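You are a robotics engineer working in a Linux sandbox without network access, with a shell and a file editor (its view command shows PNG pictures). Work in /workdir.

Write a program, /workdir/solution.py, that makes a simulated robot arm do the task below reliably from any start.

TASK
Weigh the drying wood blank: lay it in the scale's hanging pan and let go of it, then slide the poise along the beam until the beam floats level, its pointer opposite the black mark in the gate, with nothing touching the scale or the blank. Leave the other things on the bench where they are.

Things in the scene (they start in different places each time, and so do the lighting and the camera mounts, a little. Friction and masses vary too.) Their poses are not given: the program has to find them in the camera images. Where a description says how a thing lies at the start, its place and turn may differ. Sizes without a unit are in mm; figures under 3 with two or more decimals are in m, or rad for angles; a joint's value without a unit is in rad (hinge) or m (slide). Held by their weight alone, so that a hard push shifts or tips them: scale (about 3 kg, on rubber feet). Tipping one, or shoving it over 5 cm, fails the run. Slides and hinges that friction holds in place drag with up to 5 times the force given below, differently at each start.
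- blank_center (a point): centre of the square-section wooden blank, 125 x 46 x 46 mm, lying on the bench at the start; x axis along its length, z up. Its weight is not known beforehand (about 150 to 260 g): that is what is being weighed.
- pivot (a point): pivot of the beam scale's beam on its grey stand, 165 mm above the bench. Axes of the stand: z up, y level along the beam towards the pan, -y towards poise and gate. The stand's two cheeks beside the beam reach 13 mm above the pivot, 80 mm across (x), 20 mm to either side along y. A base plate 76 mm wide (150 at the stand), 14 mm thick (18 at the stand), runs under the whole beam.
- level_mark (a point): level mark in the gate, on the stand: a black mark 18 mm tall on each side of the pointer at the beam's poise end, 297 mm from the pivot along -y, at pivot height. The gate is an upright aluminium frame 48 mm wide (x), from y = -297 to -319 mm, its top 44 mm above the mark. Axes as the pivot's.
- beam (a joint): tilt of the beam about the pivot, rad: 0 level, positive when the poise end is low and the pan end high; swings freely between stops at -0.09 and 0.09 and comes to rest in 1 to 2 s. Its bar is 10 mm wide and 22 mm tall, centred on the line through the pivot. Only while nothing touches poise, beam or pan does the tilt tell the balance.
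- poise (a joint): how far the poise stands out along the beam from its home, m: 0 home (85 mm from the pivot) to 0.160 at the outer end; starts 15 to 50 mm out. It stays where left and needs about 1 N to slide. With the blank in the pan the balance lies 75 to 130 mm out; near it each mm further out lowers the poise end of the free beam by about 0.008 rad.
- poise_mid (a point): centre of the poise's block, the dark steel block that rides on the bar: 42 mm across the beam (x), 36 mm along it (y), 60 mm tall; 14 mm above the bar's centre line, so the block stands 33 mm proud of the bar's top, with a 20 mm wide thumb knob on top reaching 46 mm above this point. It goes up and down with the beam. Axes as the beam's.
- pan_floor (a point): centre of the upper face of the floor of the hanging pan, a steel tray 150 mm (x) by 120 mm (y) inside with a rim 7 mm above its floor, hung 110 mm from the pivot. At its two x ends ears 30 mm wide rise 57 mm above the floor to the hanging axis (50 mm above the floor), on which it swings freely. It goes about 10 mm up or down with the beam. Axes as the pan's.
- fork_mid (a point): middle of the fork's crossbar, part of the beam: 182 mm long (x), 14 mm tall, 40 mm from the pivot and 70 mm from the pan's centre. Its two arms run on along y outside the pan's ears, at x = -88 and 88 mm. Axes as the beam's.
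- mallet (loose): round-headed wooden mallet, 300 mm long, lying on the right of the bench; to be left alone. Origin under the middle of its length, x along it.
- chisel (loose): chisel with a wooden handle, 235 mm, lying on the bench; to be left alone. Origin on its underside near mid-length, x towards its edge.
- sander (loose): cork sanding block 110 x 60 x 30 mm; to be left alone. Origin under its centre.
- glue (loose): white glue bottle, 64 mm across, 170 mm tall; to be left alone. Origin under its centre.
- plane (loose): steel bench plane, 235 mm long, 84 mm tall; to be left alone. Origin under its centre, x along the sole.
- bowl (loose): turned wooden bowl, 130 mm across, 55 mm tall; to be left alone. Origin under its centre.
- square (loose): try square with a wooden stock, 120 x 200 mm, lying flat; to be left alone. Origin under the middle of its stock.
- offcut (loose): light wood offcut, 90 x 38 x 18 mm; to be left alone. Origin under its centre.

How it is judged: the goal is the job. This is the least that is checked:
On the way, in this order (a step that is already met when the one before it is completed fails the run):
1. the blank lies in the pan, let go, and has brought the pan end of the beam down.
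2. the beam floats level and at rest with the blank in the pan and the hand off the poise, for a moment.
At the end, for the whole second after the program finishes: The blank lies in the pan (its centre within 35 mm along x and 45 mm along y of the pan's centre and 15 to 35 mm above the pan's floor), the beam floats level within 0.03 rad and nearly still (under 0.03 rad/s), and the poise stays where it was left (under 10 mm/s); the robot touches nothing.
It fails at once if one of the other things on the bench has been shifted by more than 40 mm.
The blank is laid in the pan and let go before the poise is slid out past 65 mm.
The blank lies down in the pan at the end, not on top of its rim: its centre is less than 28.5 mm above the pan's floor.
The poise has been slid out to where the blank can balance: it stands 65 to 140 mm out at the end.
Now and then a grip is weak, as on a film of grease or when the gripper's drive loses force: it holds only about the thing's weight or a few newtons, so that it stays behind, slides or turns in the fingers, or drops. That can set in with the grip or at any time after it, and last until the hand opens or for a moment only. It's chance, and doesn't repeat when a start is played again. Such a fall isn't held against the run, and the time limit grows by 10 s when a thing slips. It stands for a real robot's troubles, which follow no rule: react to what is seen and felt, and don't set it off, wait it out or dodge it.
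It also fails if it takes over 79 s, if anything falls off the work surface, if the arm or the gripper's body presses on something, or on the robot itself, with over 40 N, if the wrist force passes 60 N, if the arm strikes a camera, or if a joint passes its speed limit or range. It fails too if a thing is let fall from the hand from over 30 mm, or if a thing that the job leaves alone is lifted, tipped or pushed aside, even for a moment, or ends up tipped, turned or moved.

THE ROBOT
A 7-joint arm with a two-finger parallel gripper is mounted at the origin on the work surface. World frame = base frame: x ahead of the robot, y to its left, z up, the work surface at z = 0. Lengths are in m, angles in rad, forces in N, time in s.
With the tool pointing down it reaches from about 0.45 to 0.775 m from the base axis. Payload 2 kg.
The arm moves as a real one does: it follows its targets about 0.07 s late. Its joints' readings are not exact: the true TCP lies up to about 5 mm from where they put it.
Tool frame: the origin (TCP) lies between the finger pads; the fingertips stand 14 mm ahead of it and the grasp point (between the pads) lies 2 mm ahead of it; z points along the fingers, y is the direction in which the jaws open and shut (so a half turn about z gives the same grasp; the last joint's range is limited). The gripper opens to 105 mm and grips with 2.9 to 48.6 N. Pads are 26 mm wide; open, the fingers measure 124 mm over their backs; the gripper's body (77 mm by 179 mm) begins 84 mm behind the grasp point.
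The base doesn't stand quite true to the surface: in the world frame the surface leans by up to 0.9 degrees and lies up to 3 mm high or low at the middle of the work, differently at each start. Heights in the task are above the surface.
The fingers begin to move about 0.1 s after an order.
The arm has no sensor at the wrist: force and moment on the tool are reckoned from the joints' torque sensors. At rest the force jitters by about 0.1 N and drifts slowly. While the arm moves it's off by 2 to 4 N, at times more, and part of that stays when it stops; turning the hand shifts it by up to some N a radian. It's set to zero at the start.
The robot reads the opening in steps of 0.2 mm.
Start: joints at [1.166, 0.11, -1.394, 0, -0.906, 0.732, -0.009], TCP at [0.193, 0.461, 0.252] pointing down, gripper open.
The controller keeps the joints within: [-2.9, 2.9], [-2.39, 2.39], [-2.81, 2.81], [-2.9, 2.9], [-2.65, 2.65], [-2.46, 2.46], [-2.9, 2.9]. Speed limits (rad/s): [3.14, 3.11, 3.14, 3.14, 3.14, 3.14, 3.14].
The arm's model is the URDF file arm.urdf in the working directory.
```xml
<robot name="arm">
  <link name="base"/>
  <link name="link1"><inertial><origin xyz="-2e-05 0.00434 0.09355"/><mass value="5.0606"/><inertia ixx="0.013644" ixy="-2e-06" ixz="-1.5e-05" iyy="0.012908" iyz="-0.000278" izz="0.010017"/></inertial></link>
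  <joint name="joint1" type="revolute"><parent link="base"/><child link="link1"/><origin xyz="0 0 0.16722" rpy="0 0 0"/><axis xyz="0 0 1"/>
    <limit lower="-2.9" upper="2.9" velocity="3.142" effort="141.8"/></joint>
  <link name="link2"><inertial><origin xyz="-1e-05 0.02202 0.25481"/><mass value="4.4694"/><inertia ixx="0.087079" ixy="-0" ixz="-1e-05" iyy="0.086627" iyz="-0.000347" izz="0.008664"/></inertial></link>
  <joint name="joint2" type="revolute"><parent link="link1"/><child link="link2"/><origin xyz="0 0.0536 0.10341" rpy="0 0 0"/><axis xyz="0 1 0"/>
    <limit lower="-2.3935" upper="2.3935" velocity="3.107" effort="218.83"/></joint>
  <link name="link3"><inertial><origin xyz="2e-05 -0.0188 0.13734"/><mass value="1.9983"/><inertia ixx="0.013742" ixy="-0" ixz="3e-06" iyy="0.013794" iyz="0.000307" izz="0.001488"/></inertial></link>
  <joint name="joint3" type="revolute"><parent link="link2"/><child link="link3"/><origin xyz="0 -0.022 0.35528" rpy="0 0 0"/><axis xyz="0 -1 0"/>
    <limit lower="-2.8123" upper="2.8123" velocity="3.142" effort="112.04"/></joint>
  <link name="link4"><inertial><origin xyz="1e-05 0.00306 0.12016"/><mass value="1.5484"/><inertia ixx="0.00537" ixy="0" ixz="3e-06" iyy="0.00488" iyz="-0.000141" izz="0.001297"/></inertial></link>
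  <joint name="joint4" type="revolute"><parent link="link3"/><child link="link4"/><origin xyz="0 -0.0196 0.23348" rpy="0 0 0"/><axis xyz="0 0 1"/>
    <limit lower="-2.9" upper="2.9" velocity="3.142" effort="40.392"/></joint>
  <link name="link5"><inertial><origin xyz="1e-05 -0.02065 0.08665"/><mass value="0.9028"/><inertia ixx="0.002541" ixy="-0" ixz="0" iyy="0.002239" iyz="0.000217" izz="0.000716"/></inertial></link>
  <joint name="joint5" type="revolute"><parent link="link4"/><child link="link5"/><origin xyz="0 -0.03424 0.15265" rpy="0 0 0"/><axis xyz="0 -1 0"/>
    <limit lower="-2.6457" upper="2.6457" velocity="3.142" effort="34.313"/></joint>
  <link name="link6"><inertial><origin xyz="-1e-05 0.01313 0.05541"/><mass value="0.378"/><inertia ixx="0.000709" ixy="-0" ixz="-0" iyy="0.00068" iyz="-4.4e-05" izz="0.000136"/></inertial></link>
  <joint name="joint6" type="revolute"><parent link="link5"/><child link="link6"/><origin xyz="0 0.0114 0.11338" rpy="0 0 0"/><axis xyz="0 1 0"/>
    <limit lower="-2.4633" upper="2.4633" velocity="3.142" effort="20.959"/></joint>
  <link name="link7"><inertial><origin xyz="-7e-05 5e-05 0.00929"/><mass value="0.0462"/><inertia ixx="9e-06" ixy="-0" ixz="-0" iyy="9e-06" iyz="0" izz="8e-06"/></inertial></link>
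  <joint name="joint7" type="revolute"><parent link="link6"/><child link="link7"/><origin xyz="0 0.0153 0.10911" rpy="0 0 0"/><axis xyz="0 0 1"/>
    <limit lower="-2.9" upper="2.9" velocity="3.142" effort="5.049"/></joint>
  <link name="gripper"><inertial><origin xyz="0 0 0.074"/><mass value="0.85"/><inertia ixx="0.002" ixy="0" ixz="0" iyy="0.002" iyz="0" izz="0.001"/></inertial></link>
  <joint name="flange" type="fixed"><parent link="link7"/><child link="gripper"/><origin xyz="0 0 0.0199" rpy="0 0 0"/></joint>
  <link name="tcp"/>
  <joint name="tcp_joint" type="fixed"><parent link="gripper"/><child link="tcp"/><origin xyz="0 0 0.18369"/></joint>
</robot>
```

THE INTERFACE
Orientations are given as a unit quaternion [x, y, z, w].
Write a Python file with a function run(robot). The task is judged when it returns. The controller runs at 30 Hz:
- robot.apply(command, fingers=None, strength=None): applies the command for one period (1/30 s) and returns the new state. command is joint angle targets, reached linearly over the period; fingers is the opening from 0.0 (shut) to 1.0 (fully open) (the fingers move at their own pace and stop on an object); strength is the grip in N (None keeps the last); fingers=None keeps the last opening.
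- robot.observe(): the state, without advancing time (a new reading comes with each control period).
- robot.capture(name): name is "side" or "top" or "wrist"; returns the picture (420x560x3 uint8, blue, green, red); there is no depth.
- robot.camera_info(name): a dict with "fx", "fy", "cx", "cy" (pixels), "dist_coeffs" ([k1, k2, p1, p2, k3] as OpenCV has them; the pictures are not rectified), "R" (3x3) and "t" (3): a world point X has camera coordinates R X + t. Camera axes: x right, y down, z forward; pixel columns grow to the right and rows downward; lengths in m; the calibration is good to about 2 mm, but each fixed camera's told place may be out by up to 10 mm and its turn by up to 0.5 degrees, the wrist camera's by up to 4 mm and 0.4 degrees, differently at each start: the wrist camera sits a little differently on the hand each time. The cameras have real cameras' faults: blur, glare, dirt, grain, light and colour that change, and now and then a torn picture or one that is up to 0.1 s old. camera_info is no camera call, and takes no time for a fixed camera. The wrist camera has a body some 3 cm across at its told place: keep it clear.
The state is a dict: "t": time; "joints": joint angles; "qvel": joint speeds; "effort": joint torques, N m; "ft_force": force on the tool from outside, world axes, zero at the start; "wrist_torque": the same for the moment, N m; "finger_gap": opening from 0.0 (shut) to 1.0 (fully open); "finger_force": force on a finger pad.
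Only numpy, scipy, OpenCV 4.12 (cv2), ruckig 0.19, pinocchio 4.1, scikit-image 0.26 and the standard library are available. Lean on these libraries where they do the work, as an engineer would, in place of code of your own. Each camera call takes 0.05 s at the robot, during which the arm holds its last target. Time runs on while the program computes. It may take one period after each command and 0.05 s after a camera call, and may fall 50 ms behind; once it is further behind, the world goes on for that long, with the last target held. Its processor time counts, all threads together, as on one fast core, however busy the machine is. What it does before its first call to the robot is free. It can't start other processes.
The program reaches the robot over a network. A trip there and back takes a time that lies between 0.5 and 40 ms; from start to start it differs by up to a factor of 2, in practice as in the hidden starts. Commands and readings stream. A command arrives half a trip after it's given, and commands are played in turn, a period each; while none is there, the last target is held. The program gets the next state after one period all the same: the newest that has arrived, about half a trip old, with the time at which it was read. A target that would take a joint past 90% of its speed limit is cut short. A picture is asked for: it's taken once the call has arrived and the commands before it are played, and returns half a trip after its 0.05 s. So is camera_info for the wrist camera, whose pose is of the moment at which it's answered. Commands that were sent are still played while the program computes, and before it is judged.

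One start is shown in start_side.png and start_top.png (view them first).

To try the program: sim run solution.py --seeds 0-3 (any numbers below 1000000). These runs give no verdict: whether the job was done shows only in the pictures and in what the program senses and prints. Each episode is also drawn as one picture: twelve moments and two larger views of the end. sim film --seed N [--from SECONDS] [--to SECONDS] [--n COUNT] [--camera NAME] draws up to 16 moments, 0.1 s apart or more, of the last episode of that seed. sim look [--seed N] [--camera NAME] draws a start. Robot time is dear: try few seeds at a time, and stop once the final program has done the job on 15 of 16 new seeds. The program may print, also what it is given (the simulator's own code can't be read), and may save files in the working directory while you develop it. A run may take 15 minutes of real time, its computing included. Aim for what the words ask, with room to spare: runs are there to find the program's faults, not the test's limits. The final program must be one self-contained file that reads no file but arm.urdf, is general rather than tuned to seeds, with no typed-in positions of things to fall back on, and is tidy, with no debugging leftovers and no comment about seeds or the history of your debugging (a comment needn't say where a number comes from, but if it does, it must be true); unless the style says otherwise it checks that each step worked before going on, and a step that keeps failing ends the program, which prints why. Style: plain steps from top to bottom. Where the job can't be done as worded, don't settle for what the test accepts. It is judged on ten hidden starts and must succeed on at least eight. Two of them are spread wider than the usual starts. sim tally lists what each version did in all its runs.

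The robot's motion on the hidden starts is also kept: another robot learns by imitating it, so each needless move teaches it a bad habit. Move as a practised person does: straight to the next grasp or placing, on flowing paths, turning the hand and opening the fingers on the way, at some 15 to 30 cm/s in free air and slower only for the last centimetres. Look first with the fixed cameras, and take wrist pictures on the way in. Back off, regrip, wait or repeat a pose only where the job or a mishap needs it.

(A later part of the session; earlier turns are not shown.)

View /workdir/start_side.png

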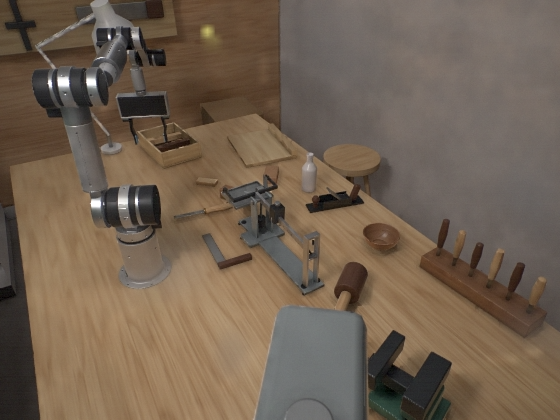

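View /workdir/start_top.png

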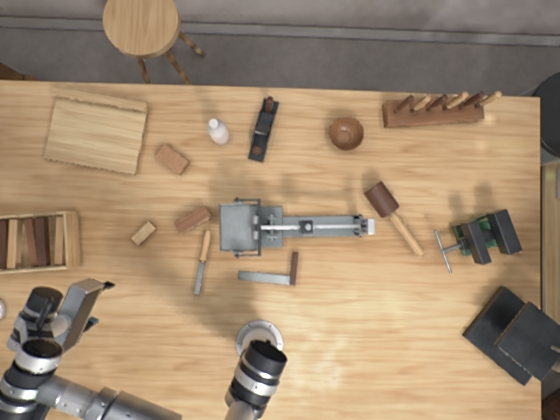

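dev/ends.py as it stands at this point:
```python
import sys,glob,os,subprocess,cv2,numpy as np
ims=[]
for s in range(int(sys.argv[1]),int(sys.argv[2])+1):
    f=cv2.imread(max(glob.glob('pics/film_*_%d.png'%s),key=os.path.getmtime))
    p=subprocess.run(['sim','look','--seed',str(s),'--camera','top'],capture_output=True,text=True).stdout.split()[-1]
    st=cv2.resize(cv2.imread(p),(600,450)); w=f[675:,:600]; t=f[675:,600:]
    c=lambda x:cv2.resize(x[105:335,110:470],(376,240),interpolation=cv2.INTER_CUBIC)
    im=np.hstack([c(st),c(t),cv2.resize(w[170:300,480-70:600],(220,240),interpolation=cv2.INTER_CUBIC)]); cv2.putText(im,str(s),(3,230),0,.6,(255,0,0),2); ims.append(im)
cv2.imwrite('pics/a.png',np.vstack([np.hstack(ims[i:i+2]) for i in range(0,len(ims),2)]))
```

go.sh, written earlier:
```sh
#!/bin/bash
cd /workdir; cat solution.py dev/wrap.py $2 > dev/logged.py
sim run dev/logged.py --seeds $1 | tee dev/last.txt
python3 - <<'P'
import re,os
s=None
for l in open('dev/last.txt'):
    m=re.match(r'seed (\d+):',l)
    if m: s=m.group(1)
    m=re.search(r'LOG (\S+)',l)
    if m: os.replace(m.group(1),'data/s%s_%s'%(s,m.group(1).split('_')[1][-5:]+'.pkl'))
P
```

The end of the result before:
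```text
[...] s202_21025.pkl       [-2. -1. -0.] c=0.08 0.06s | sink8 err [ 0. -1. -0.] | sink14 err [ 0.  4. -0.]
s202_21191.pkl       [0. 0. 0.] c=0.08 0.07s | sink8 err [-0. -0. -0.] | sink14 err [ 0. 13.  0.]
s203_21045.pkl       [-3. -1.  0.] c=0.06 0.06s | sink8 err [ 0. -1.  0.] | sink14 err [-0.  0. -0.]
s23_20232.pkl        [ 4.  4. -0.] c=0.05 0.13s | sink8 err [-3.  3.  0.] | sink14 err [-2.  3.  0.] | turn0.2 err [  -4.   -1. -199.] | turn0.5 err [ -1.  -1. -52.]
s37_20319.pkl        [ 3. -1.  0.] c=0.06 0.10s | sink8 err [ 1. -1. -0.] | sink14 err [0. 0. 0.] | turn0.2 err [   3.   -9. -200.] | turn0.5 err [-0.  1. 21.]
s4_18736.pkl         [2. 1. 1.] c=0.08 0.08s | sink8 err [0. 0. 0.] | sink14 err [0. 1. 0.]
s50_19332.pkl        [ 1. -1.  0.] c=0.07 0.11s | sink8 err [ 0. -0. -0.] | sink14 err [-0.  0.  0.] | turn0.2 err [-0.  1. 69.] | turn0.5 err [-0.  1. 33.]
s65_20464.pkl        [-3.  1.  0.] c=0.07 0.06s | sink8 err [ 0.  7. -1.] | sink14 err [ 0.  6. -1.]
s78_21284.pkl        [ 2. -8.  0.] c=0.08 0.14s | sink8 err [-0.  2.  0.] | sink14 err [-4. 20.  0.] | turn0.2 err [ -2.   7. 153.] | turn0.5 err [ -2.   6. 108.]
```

```bash
cd /workdir && md5sum solution.py && sim run solution.py --seeds 5007
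```

```text
531c8c2705932617e720c654c73ce469  solution.py
seed 5007: ran (22.48 s, 0.33 s of it while the program computed)
  peaks (forces smoothed over 0.04 s; joint_speed as a share of its limit): {'wrist_N': 6.03, 'joint_speed': 0.19}
  printed:
    The beam floats at 0.007 rad with the poise 91 mm out.
seed 5007 drawn, picture: /workdir/pics/film_28_5007.png
1 run
```

View /workdir/pics/film_28_5007.png

```bash
cd /workdir && sim tally | tail -2
```

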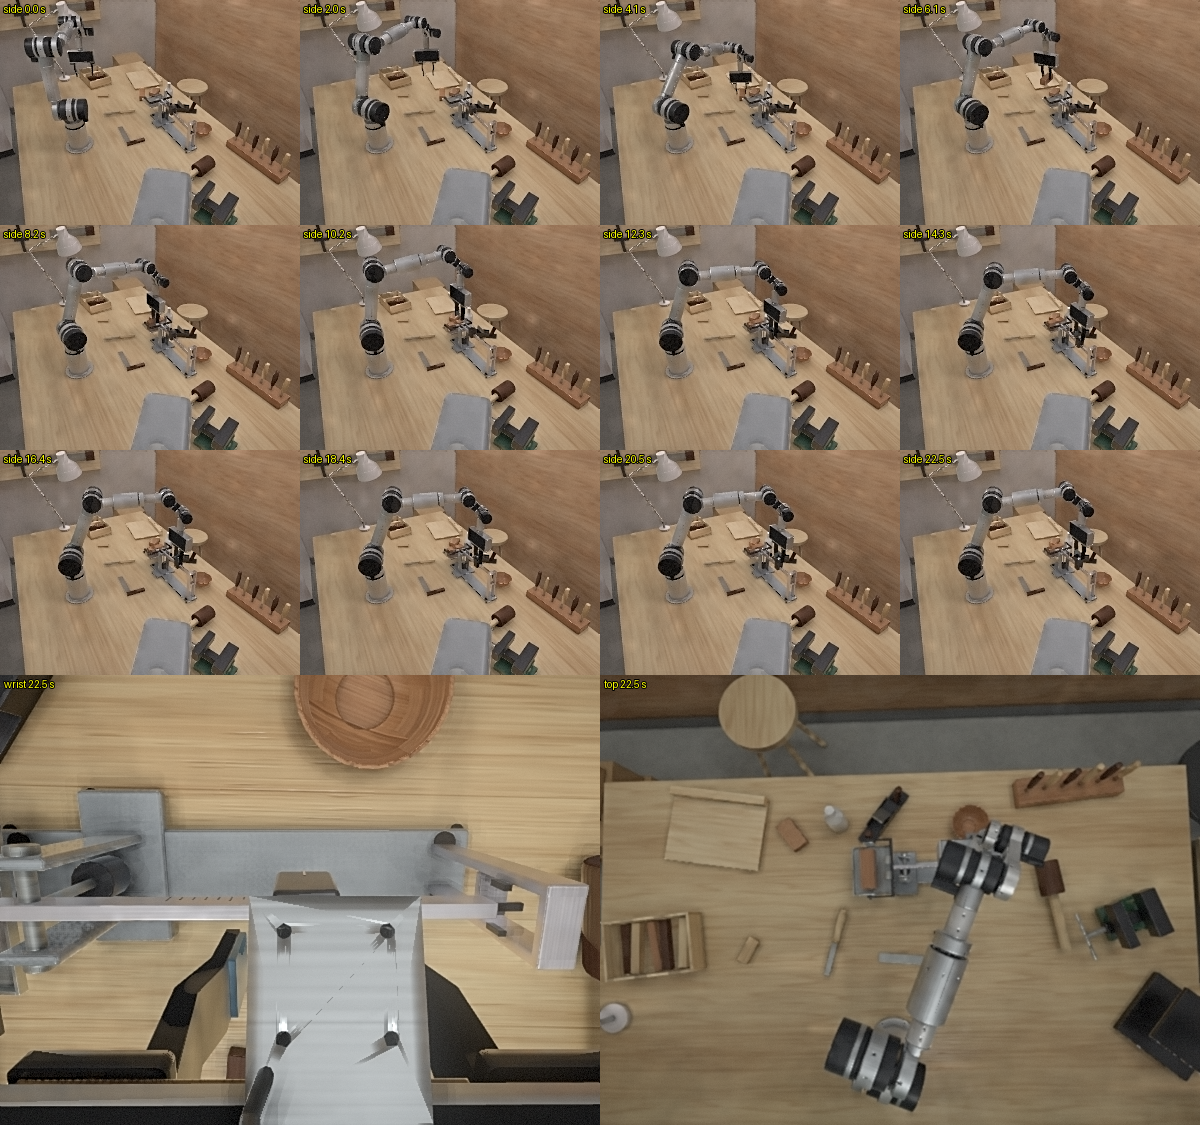

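```text
version 10, solution.py: 8 runs, on seeds 5000-5007; peak wrist force 13 N, highest fall 10 mm, largest shift of a thing to be left alone 0 mm
version 11, solution.py as it stands: 1 runs, on seeds 5007; peak wrist force 6 N, highest fall 1 mm, largest shift of a thing to be left alone 0 mm
```

```bash
cd /workdir && sim run solution.py --seeds 6000-6003 && python3 dev/ends.py 6000 6003; sim tally | tail -1
```

View /workdir/pics/a.png

```text
seed 6000: ran (25.01 s, 0.67 s of it while the program computed)
  peaks (forces smoothed over 0.04 s; joint_speed as a share of its limit): {'wrist_N': 1.64, 'joint_speed': 0.69}
  printed:
    The fingers missed the blank.
    The fingers missed the blank.
    The fingers missed the blank.
    The fingers missed the blank.
    Stopped: the blank does not come to lie in the pan.
seed 6001: ran (18.72 s, 0.41 s of it while the program computed)
  peaks (forces smoothed over 0.04 s; joint_speed as a share of its limit): {'wrist_N': 5.71, 'joint_speed': 0.22}
  printed:
    The beam floats at -0.011 rad with the poise 121 mm out.
seed 6002: ran (30.57 s, 0.7 s of it while the program computed)
  peaks (forces smoothed over 0.04 s; joint_speed as a share of its limit): {'wrist_N': 13.76, 'joint_speed': 0.25}
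  printed:
    The blank slipped from the fingers.
    The hand met something on its way to the blank.
    The hand met something on its way to the blank.
    The beam floats at 0.010 rad with the poise 105 mm out.
seed 6003: ran (22.56 s, 0.3 s of it while the program computed)
  peaks (forces smoothed over 0.04 s; joint_speed as a share of its limit): {'wrist_N': 4.74, 'joint_speed': 0.41}
  printed:
    The beam floats at 0.003 rad with the poise 87 mm out.
seed 6000 drawn, picture: /workdir/pics/film_32_6000.png
seed 6001 drawn, picture: /workdir/pics/film_32_6001.png
seed 6002 drawn, picture: /workdir/pics/film_32_6002.png
seed 6003 drawn, picture: /workdir/pics/film_32_6003.png
4 run
version 11, solution.py as it stands: 5 runs, on seeds 5007,6000-6003; peak wrist force 14 N, highest fall 1 mm, largest shift of a thing to be left alone 0 mm
```

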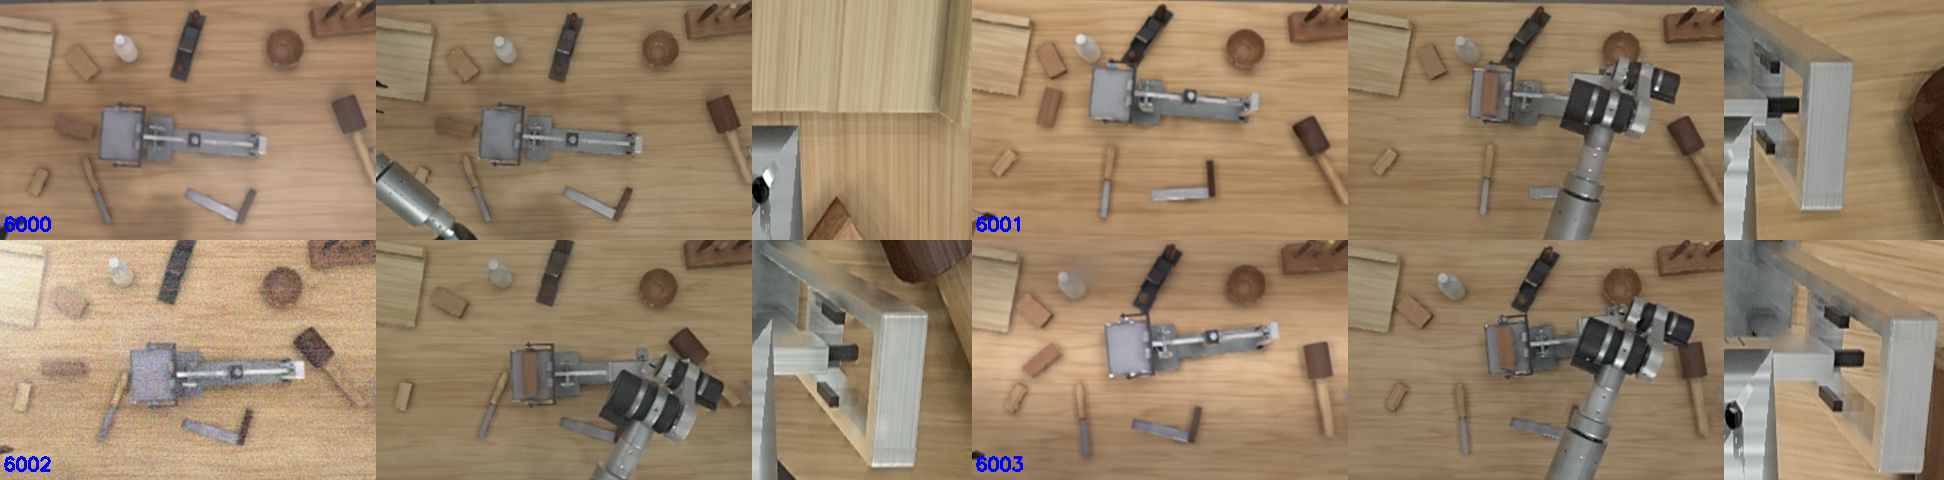

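View /workdir/pics/film_32_6000.png

```bash
cd /workdir && sim film --seed 6002 --from 3 --to 18 --n 16 --camera wrist; cat dev/wrap.py; cat dev/show.py; ls dev data | head -100
```

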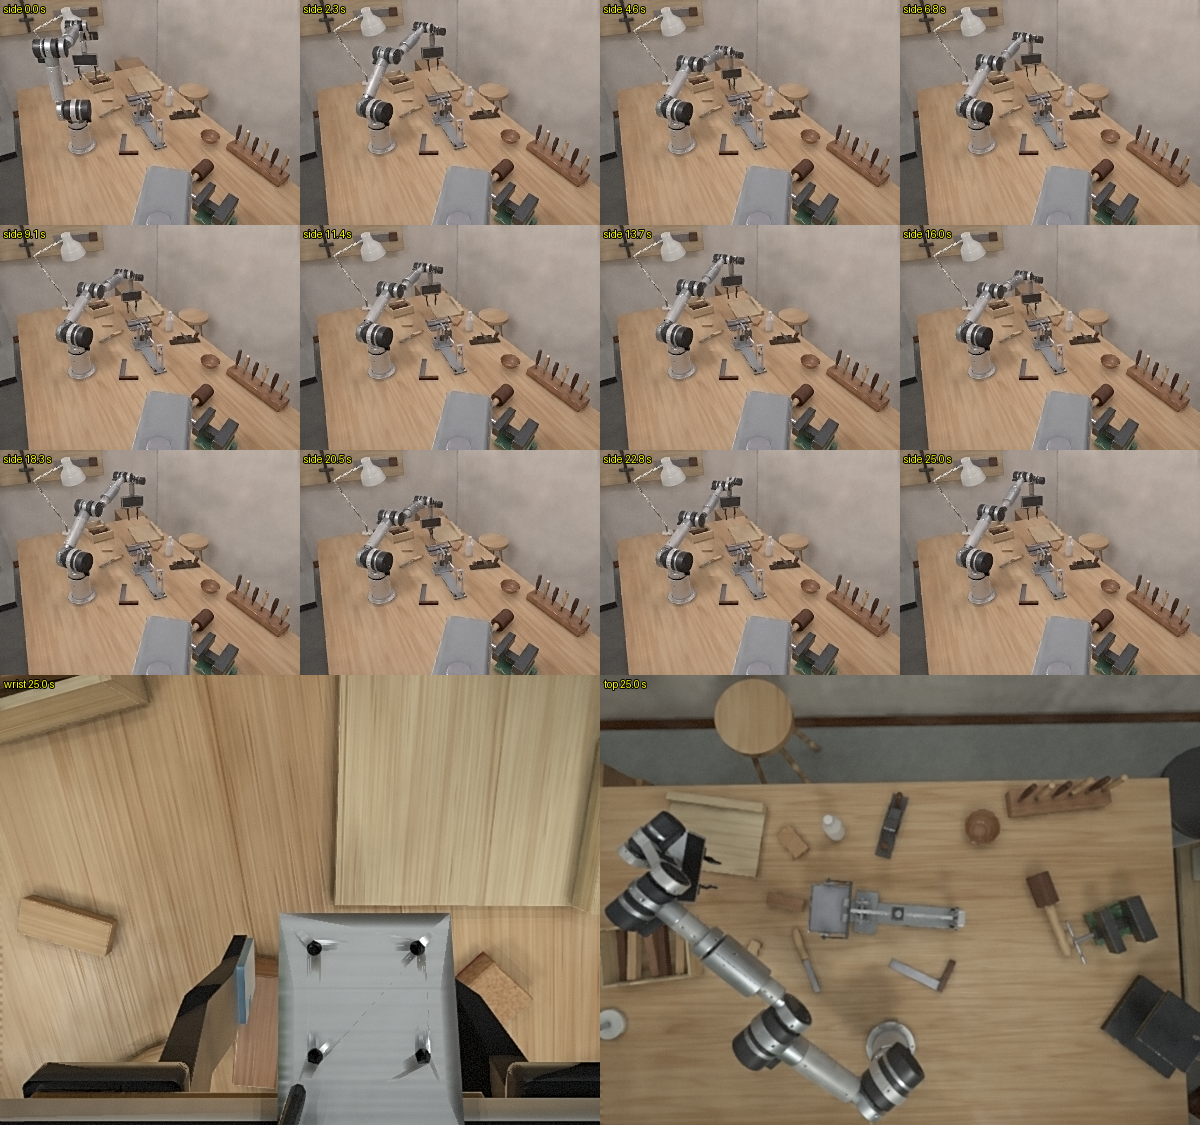

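```text
picture: /workdir/pics/part_3_6002.png

import pickle as _pk, time as _tm, traceback as _tb
_run=run
class _Log:
    def __init__(s,r): s.r=r; s.ev=[]
    def observe(s): x=s.r.observe(); s.ev.append(('obs',x)); return x
    def apply(s,q,fingers=None,strength=None):
        x=s.r.apply(q,fingers=fingers,strength=strength); s.ev.append(('apply',x,np.array(q),fingers)); return x
    def capture(s,n): x=s.r.capture(n); s.ev.append(('cap',n,x)); return x
    def camera_info(s,n): x=s.r.camera_info(n); s.ev.append(('info',n,x)); return x
_fit=fit
np.set_printoptions(suppress=True,linewidth=170,precision=4)
def _spy(name,fmt):
    f=globals()[name]
    def g(*a,**k):
        r=f(*a,**k); print(name,'None' if r is None else fmt(r,*a)); return r
    globals()[name]=g
_spy('find_scale',lambda r,*a:r[[0,1,3,7]])
_spy('plan_grasp',lambda r,*a:(numbers(r.grip@DOWN).round(3),r.swerve))
_spy('blank_on_bench',lambda r,*a:r[:4])
_spy('slip_in_hand',lambda r,*a:r)
_spy('blank_on_pan',lambda r,v,sc:numbers(inv(pan_pose(sc))@frame(r)))
_spy('slide_poise',lambda r,arm,*a:'%.1f mm t=%.1f'%(r[7]*1e3,arm.state['t']))
_R=[]; _see=see_tilt
def see_tilt(*a): _R.append(_see(*a)); return _R[-1]
def _f(r,*a):
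    x=[round(v*1e3) for v in _R]; _R.clear(); return x
_spy('read_tilt',_f)
def run(robot):
    global fit
    L=_Log(robot)
    def fit(view,model,p0,spread,others=(),rounds=2):
        r=_fit(view,model,p0,spread,others,rounds)
        nm={id(v):k for k,v in globals().items() if isinstance(v,Part)}
        L.ev.append(('fit',model.__name__,np.array(p0),np.array(spread),r,[(nm[id(a)],T) for a,T in model(r[0])],[(nm[id(a)],T) for a,T in others],view.fingers,view.t))
        return r
    try:
        _run(HOOK(L) if 'HOOK' in globals() else L)
        if 'EXTRA' in globals(): EXTRA(L)
    except Exception: _tb.print_exc()
    key='%.5f'%[e for e in L.ev if e[0]=='info'][0][2]['t'][0]
    fn='data/run_%d_%s.pkl'%(_tm.time(),key); print('LOG',fn)
    _pk.dump(L.ev,open(fn,'wb'))
import sys,glob,pickle,os; sys.path.insert(0,'dev'); sys.path.insert(0,'.')
import numpy as np,cv2,solution as S
from draw import grid
def load(s): return pickle.load(open(max(glob.glob('data/s%s_*'%s),key=os.path.getmtime),'rb'))
def draw(pic,view,parts,others,z=1.5,im=None,col=(0,255,0)):
    if im is None: im=cv2.resize(pic,None,fx=z,fy=z,interpolation=cv2.INTER_CUBIC)
    m,h=S.gather(parts,'mids'),S.gather(parts,'halves',0)
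    k=~view.hidden(m+.2*(S.gather(parts,'faces_a',0)+S.gather(parts,'faces_b',0)),parts+others)&view.shows(*view.project(m).T)
    for a,b in zip(view.project((m-h*.5)[k]),view.project((m+h*.5)[k])):
        cv2.line(im,tuple((((a+.5)*z-.5)*16).astype(int).tolist()),tuple((((b+.5)*z-.5)*16).astype(int).tolist()),col,1,cv2.LINE_AA,4)
    return im
def shots(ev):
    out=[];st=None
    for e in ev:
        if e[0] in('obs','apply'): st=e[1]
        if e[0]=='cap': pic=e[2]
        if e[0]=='info' and e[1]=='wrist': out.append(dict(pic=pic,info=e[2],st=st,fits=[]))
        if e[0]=='fit' and e[7] is not None: out[-1]['fits'].append(e)
    for o in out: o['view']=S.View(o['pic'],o['info'],(S.finger_boxes(o['st']['finger_gap']*.105),S.forward(o['st']['joints'])))
    return out
def render(o,z):
    im=cv2.resize(o['pic'],None,fx=z,fy=z,interpolation=cv2.INTER_CUBIC); done=set()
    for e in sorted(o['fits'],key=lambda e:-e[4][1]):
        if e[1] in done or e[1]=='sander_parts': continue
        done.add(e[1]); P=lambda L:[(getattr(S,n),T) for n,T in L]
        draw(None,o['view'],P(e[5]),P(e[6]),z,im,(0,255,0) if e[1]=='scale_parts' else (255,255,0))
    cv2.putText(im,'%.1f'%o['st']['t'],(3,15),0,.5,(0,0,255),2)
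    return im[:int(320*z)]
if __name__=='__main__':
    ims=[]
    z=float(sys.argv[3]) if len(sys.argv)>3 else 1.6
    for s in sys.argv[1].split(','):
        sh=shots(load(s))
        for i in map(int,sys.argv[2].split(',')):
            if i<len(sh): ims.append(render(sh[i],z))
    cv2.imwrite('pics/a.png',grid(ims,int(1950/560/z)))
def fixed(ev):
    P={'top':[],'side':[]};I={}
    for e in ev:
        if e[0]=='apply': break
        if e[0]=='cap': P[e[1]].append(e[2])
        if e[0]=='info': I[e[1]]=e[2]
    return [(np.mean(P[n],axis=0,dtype=np.float32),I[n]) for n in('top','side')]
data:
layouts.pkl
p0_1799216827608.pkl
p0_1799216827768.pkl
p1.pkl
s106_19463.pkl
s11_19159.pkl
s11_20393.pkl
s1_18931.pkl
s200_21023.pkl
s201_21008.pkl
s201_21243.pkl
s202_21025.pkl
s202_21191.pkl
s203_21045.pkl
s23_20232.pkl
s37_20319.pkl
s4_18736.pkl
s50_19332.pkl
s65_20464.pkl
s78_21284.pkl

dev:
a.py
b.py
c.py
c0.txt
calib.py
calib2.py
draw.py
ends.py
go.sh
hookA.py
hookB.py
hookC.py
hook_base.py
k.py
last.txt
lib.py
logged.py
plan_test.py
probe0.py
probe1.py
rank.py
rank2.py
show.py
t2.py
t3.py
t4.py
t5.py
t6.py
tilt.py
vis.py
w1.txt
w2.txt
w3.txt
w4.txt
wide.py
wrap.py
```

View /workdir/pics/part_3_6002.png

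```bash
cd /workdir && dev/go.sh 6000; python3 dev/show.py 6000 0,1,2,3,4,5 1.15
```

View /workdir/pics/a.png

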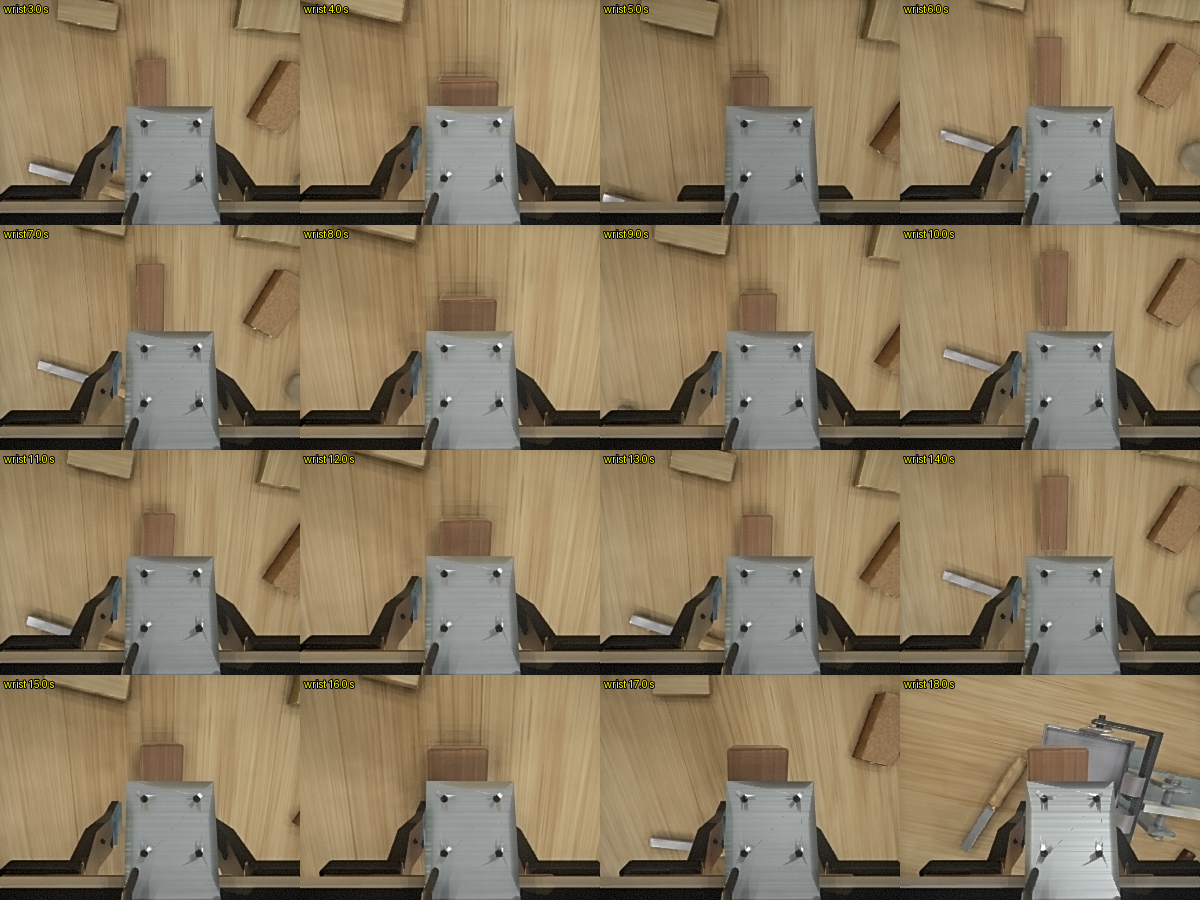

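```text
seed 6000: ran (25.02 s, 0.52 s of it while the program computed)
  peaks (forces smoothed over 0.04 s; joint_speed as a share of its limit): {'wrist_N': 1.65, 'joint_speed': 0.71}
  printed:
    find_scale [ 0.4691  0.0778 -0.0953  0.0269]
    plan_grasp (array([ 0.   ,  0.   ,  0.017,  0.   , -0.   , -0.   ]), 0)
    blank_on_bench [0.5857 0.545  0.0229 1.4227]
    plan_grasp (array([ 0.   ,  0.   ,  0.017,  0.   , -0.   , -0.   ]), 0)
    The fingers missed the blank.
    blank_on_bench [0.5879 0.5577 0.0231 1.4269]
    plan_grasp (array([ 0.   ,  0.   ,  0.017,  0.   , -0.   , -0.   ]), 0)
    The fingers missed the blank.
    blank_on_bench [0.5895 0.5684 0.0227 1.4289]
    plan_grasp (array([ 0.   ,  0.   ,  0.017,  0.   , -0.   , -0.   ]), 0)
    The fingers missed the blank.
    blank_on_bench [0.5892 0.5653 0.0228 1.4256]
    plan_grasp (array([ 0.   ,  0.   ,  0.017,  0.   , -0.   , -0.   ]), 0)
    The fingers missed the blank.
    blank_on_bench [0.5889 0.5636 0.0232 1.4284]
    Stopped: the blank does not come to lie in the pan.
    LOG data/run_1799222255_-0.03386.pkl
seed 6000 drawn, picture: /workdir/pics/film_33_6000.png
1 run
```

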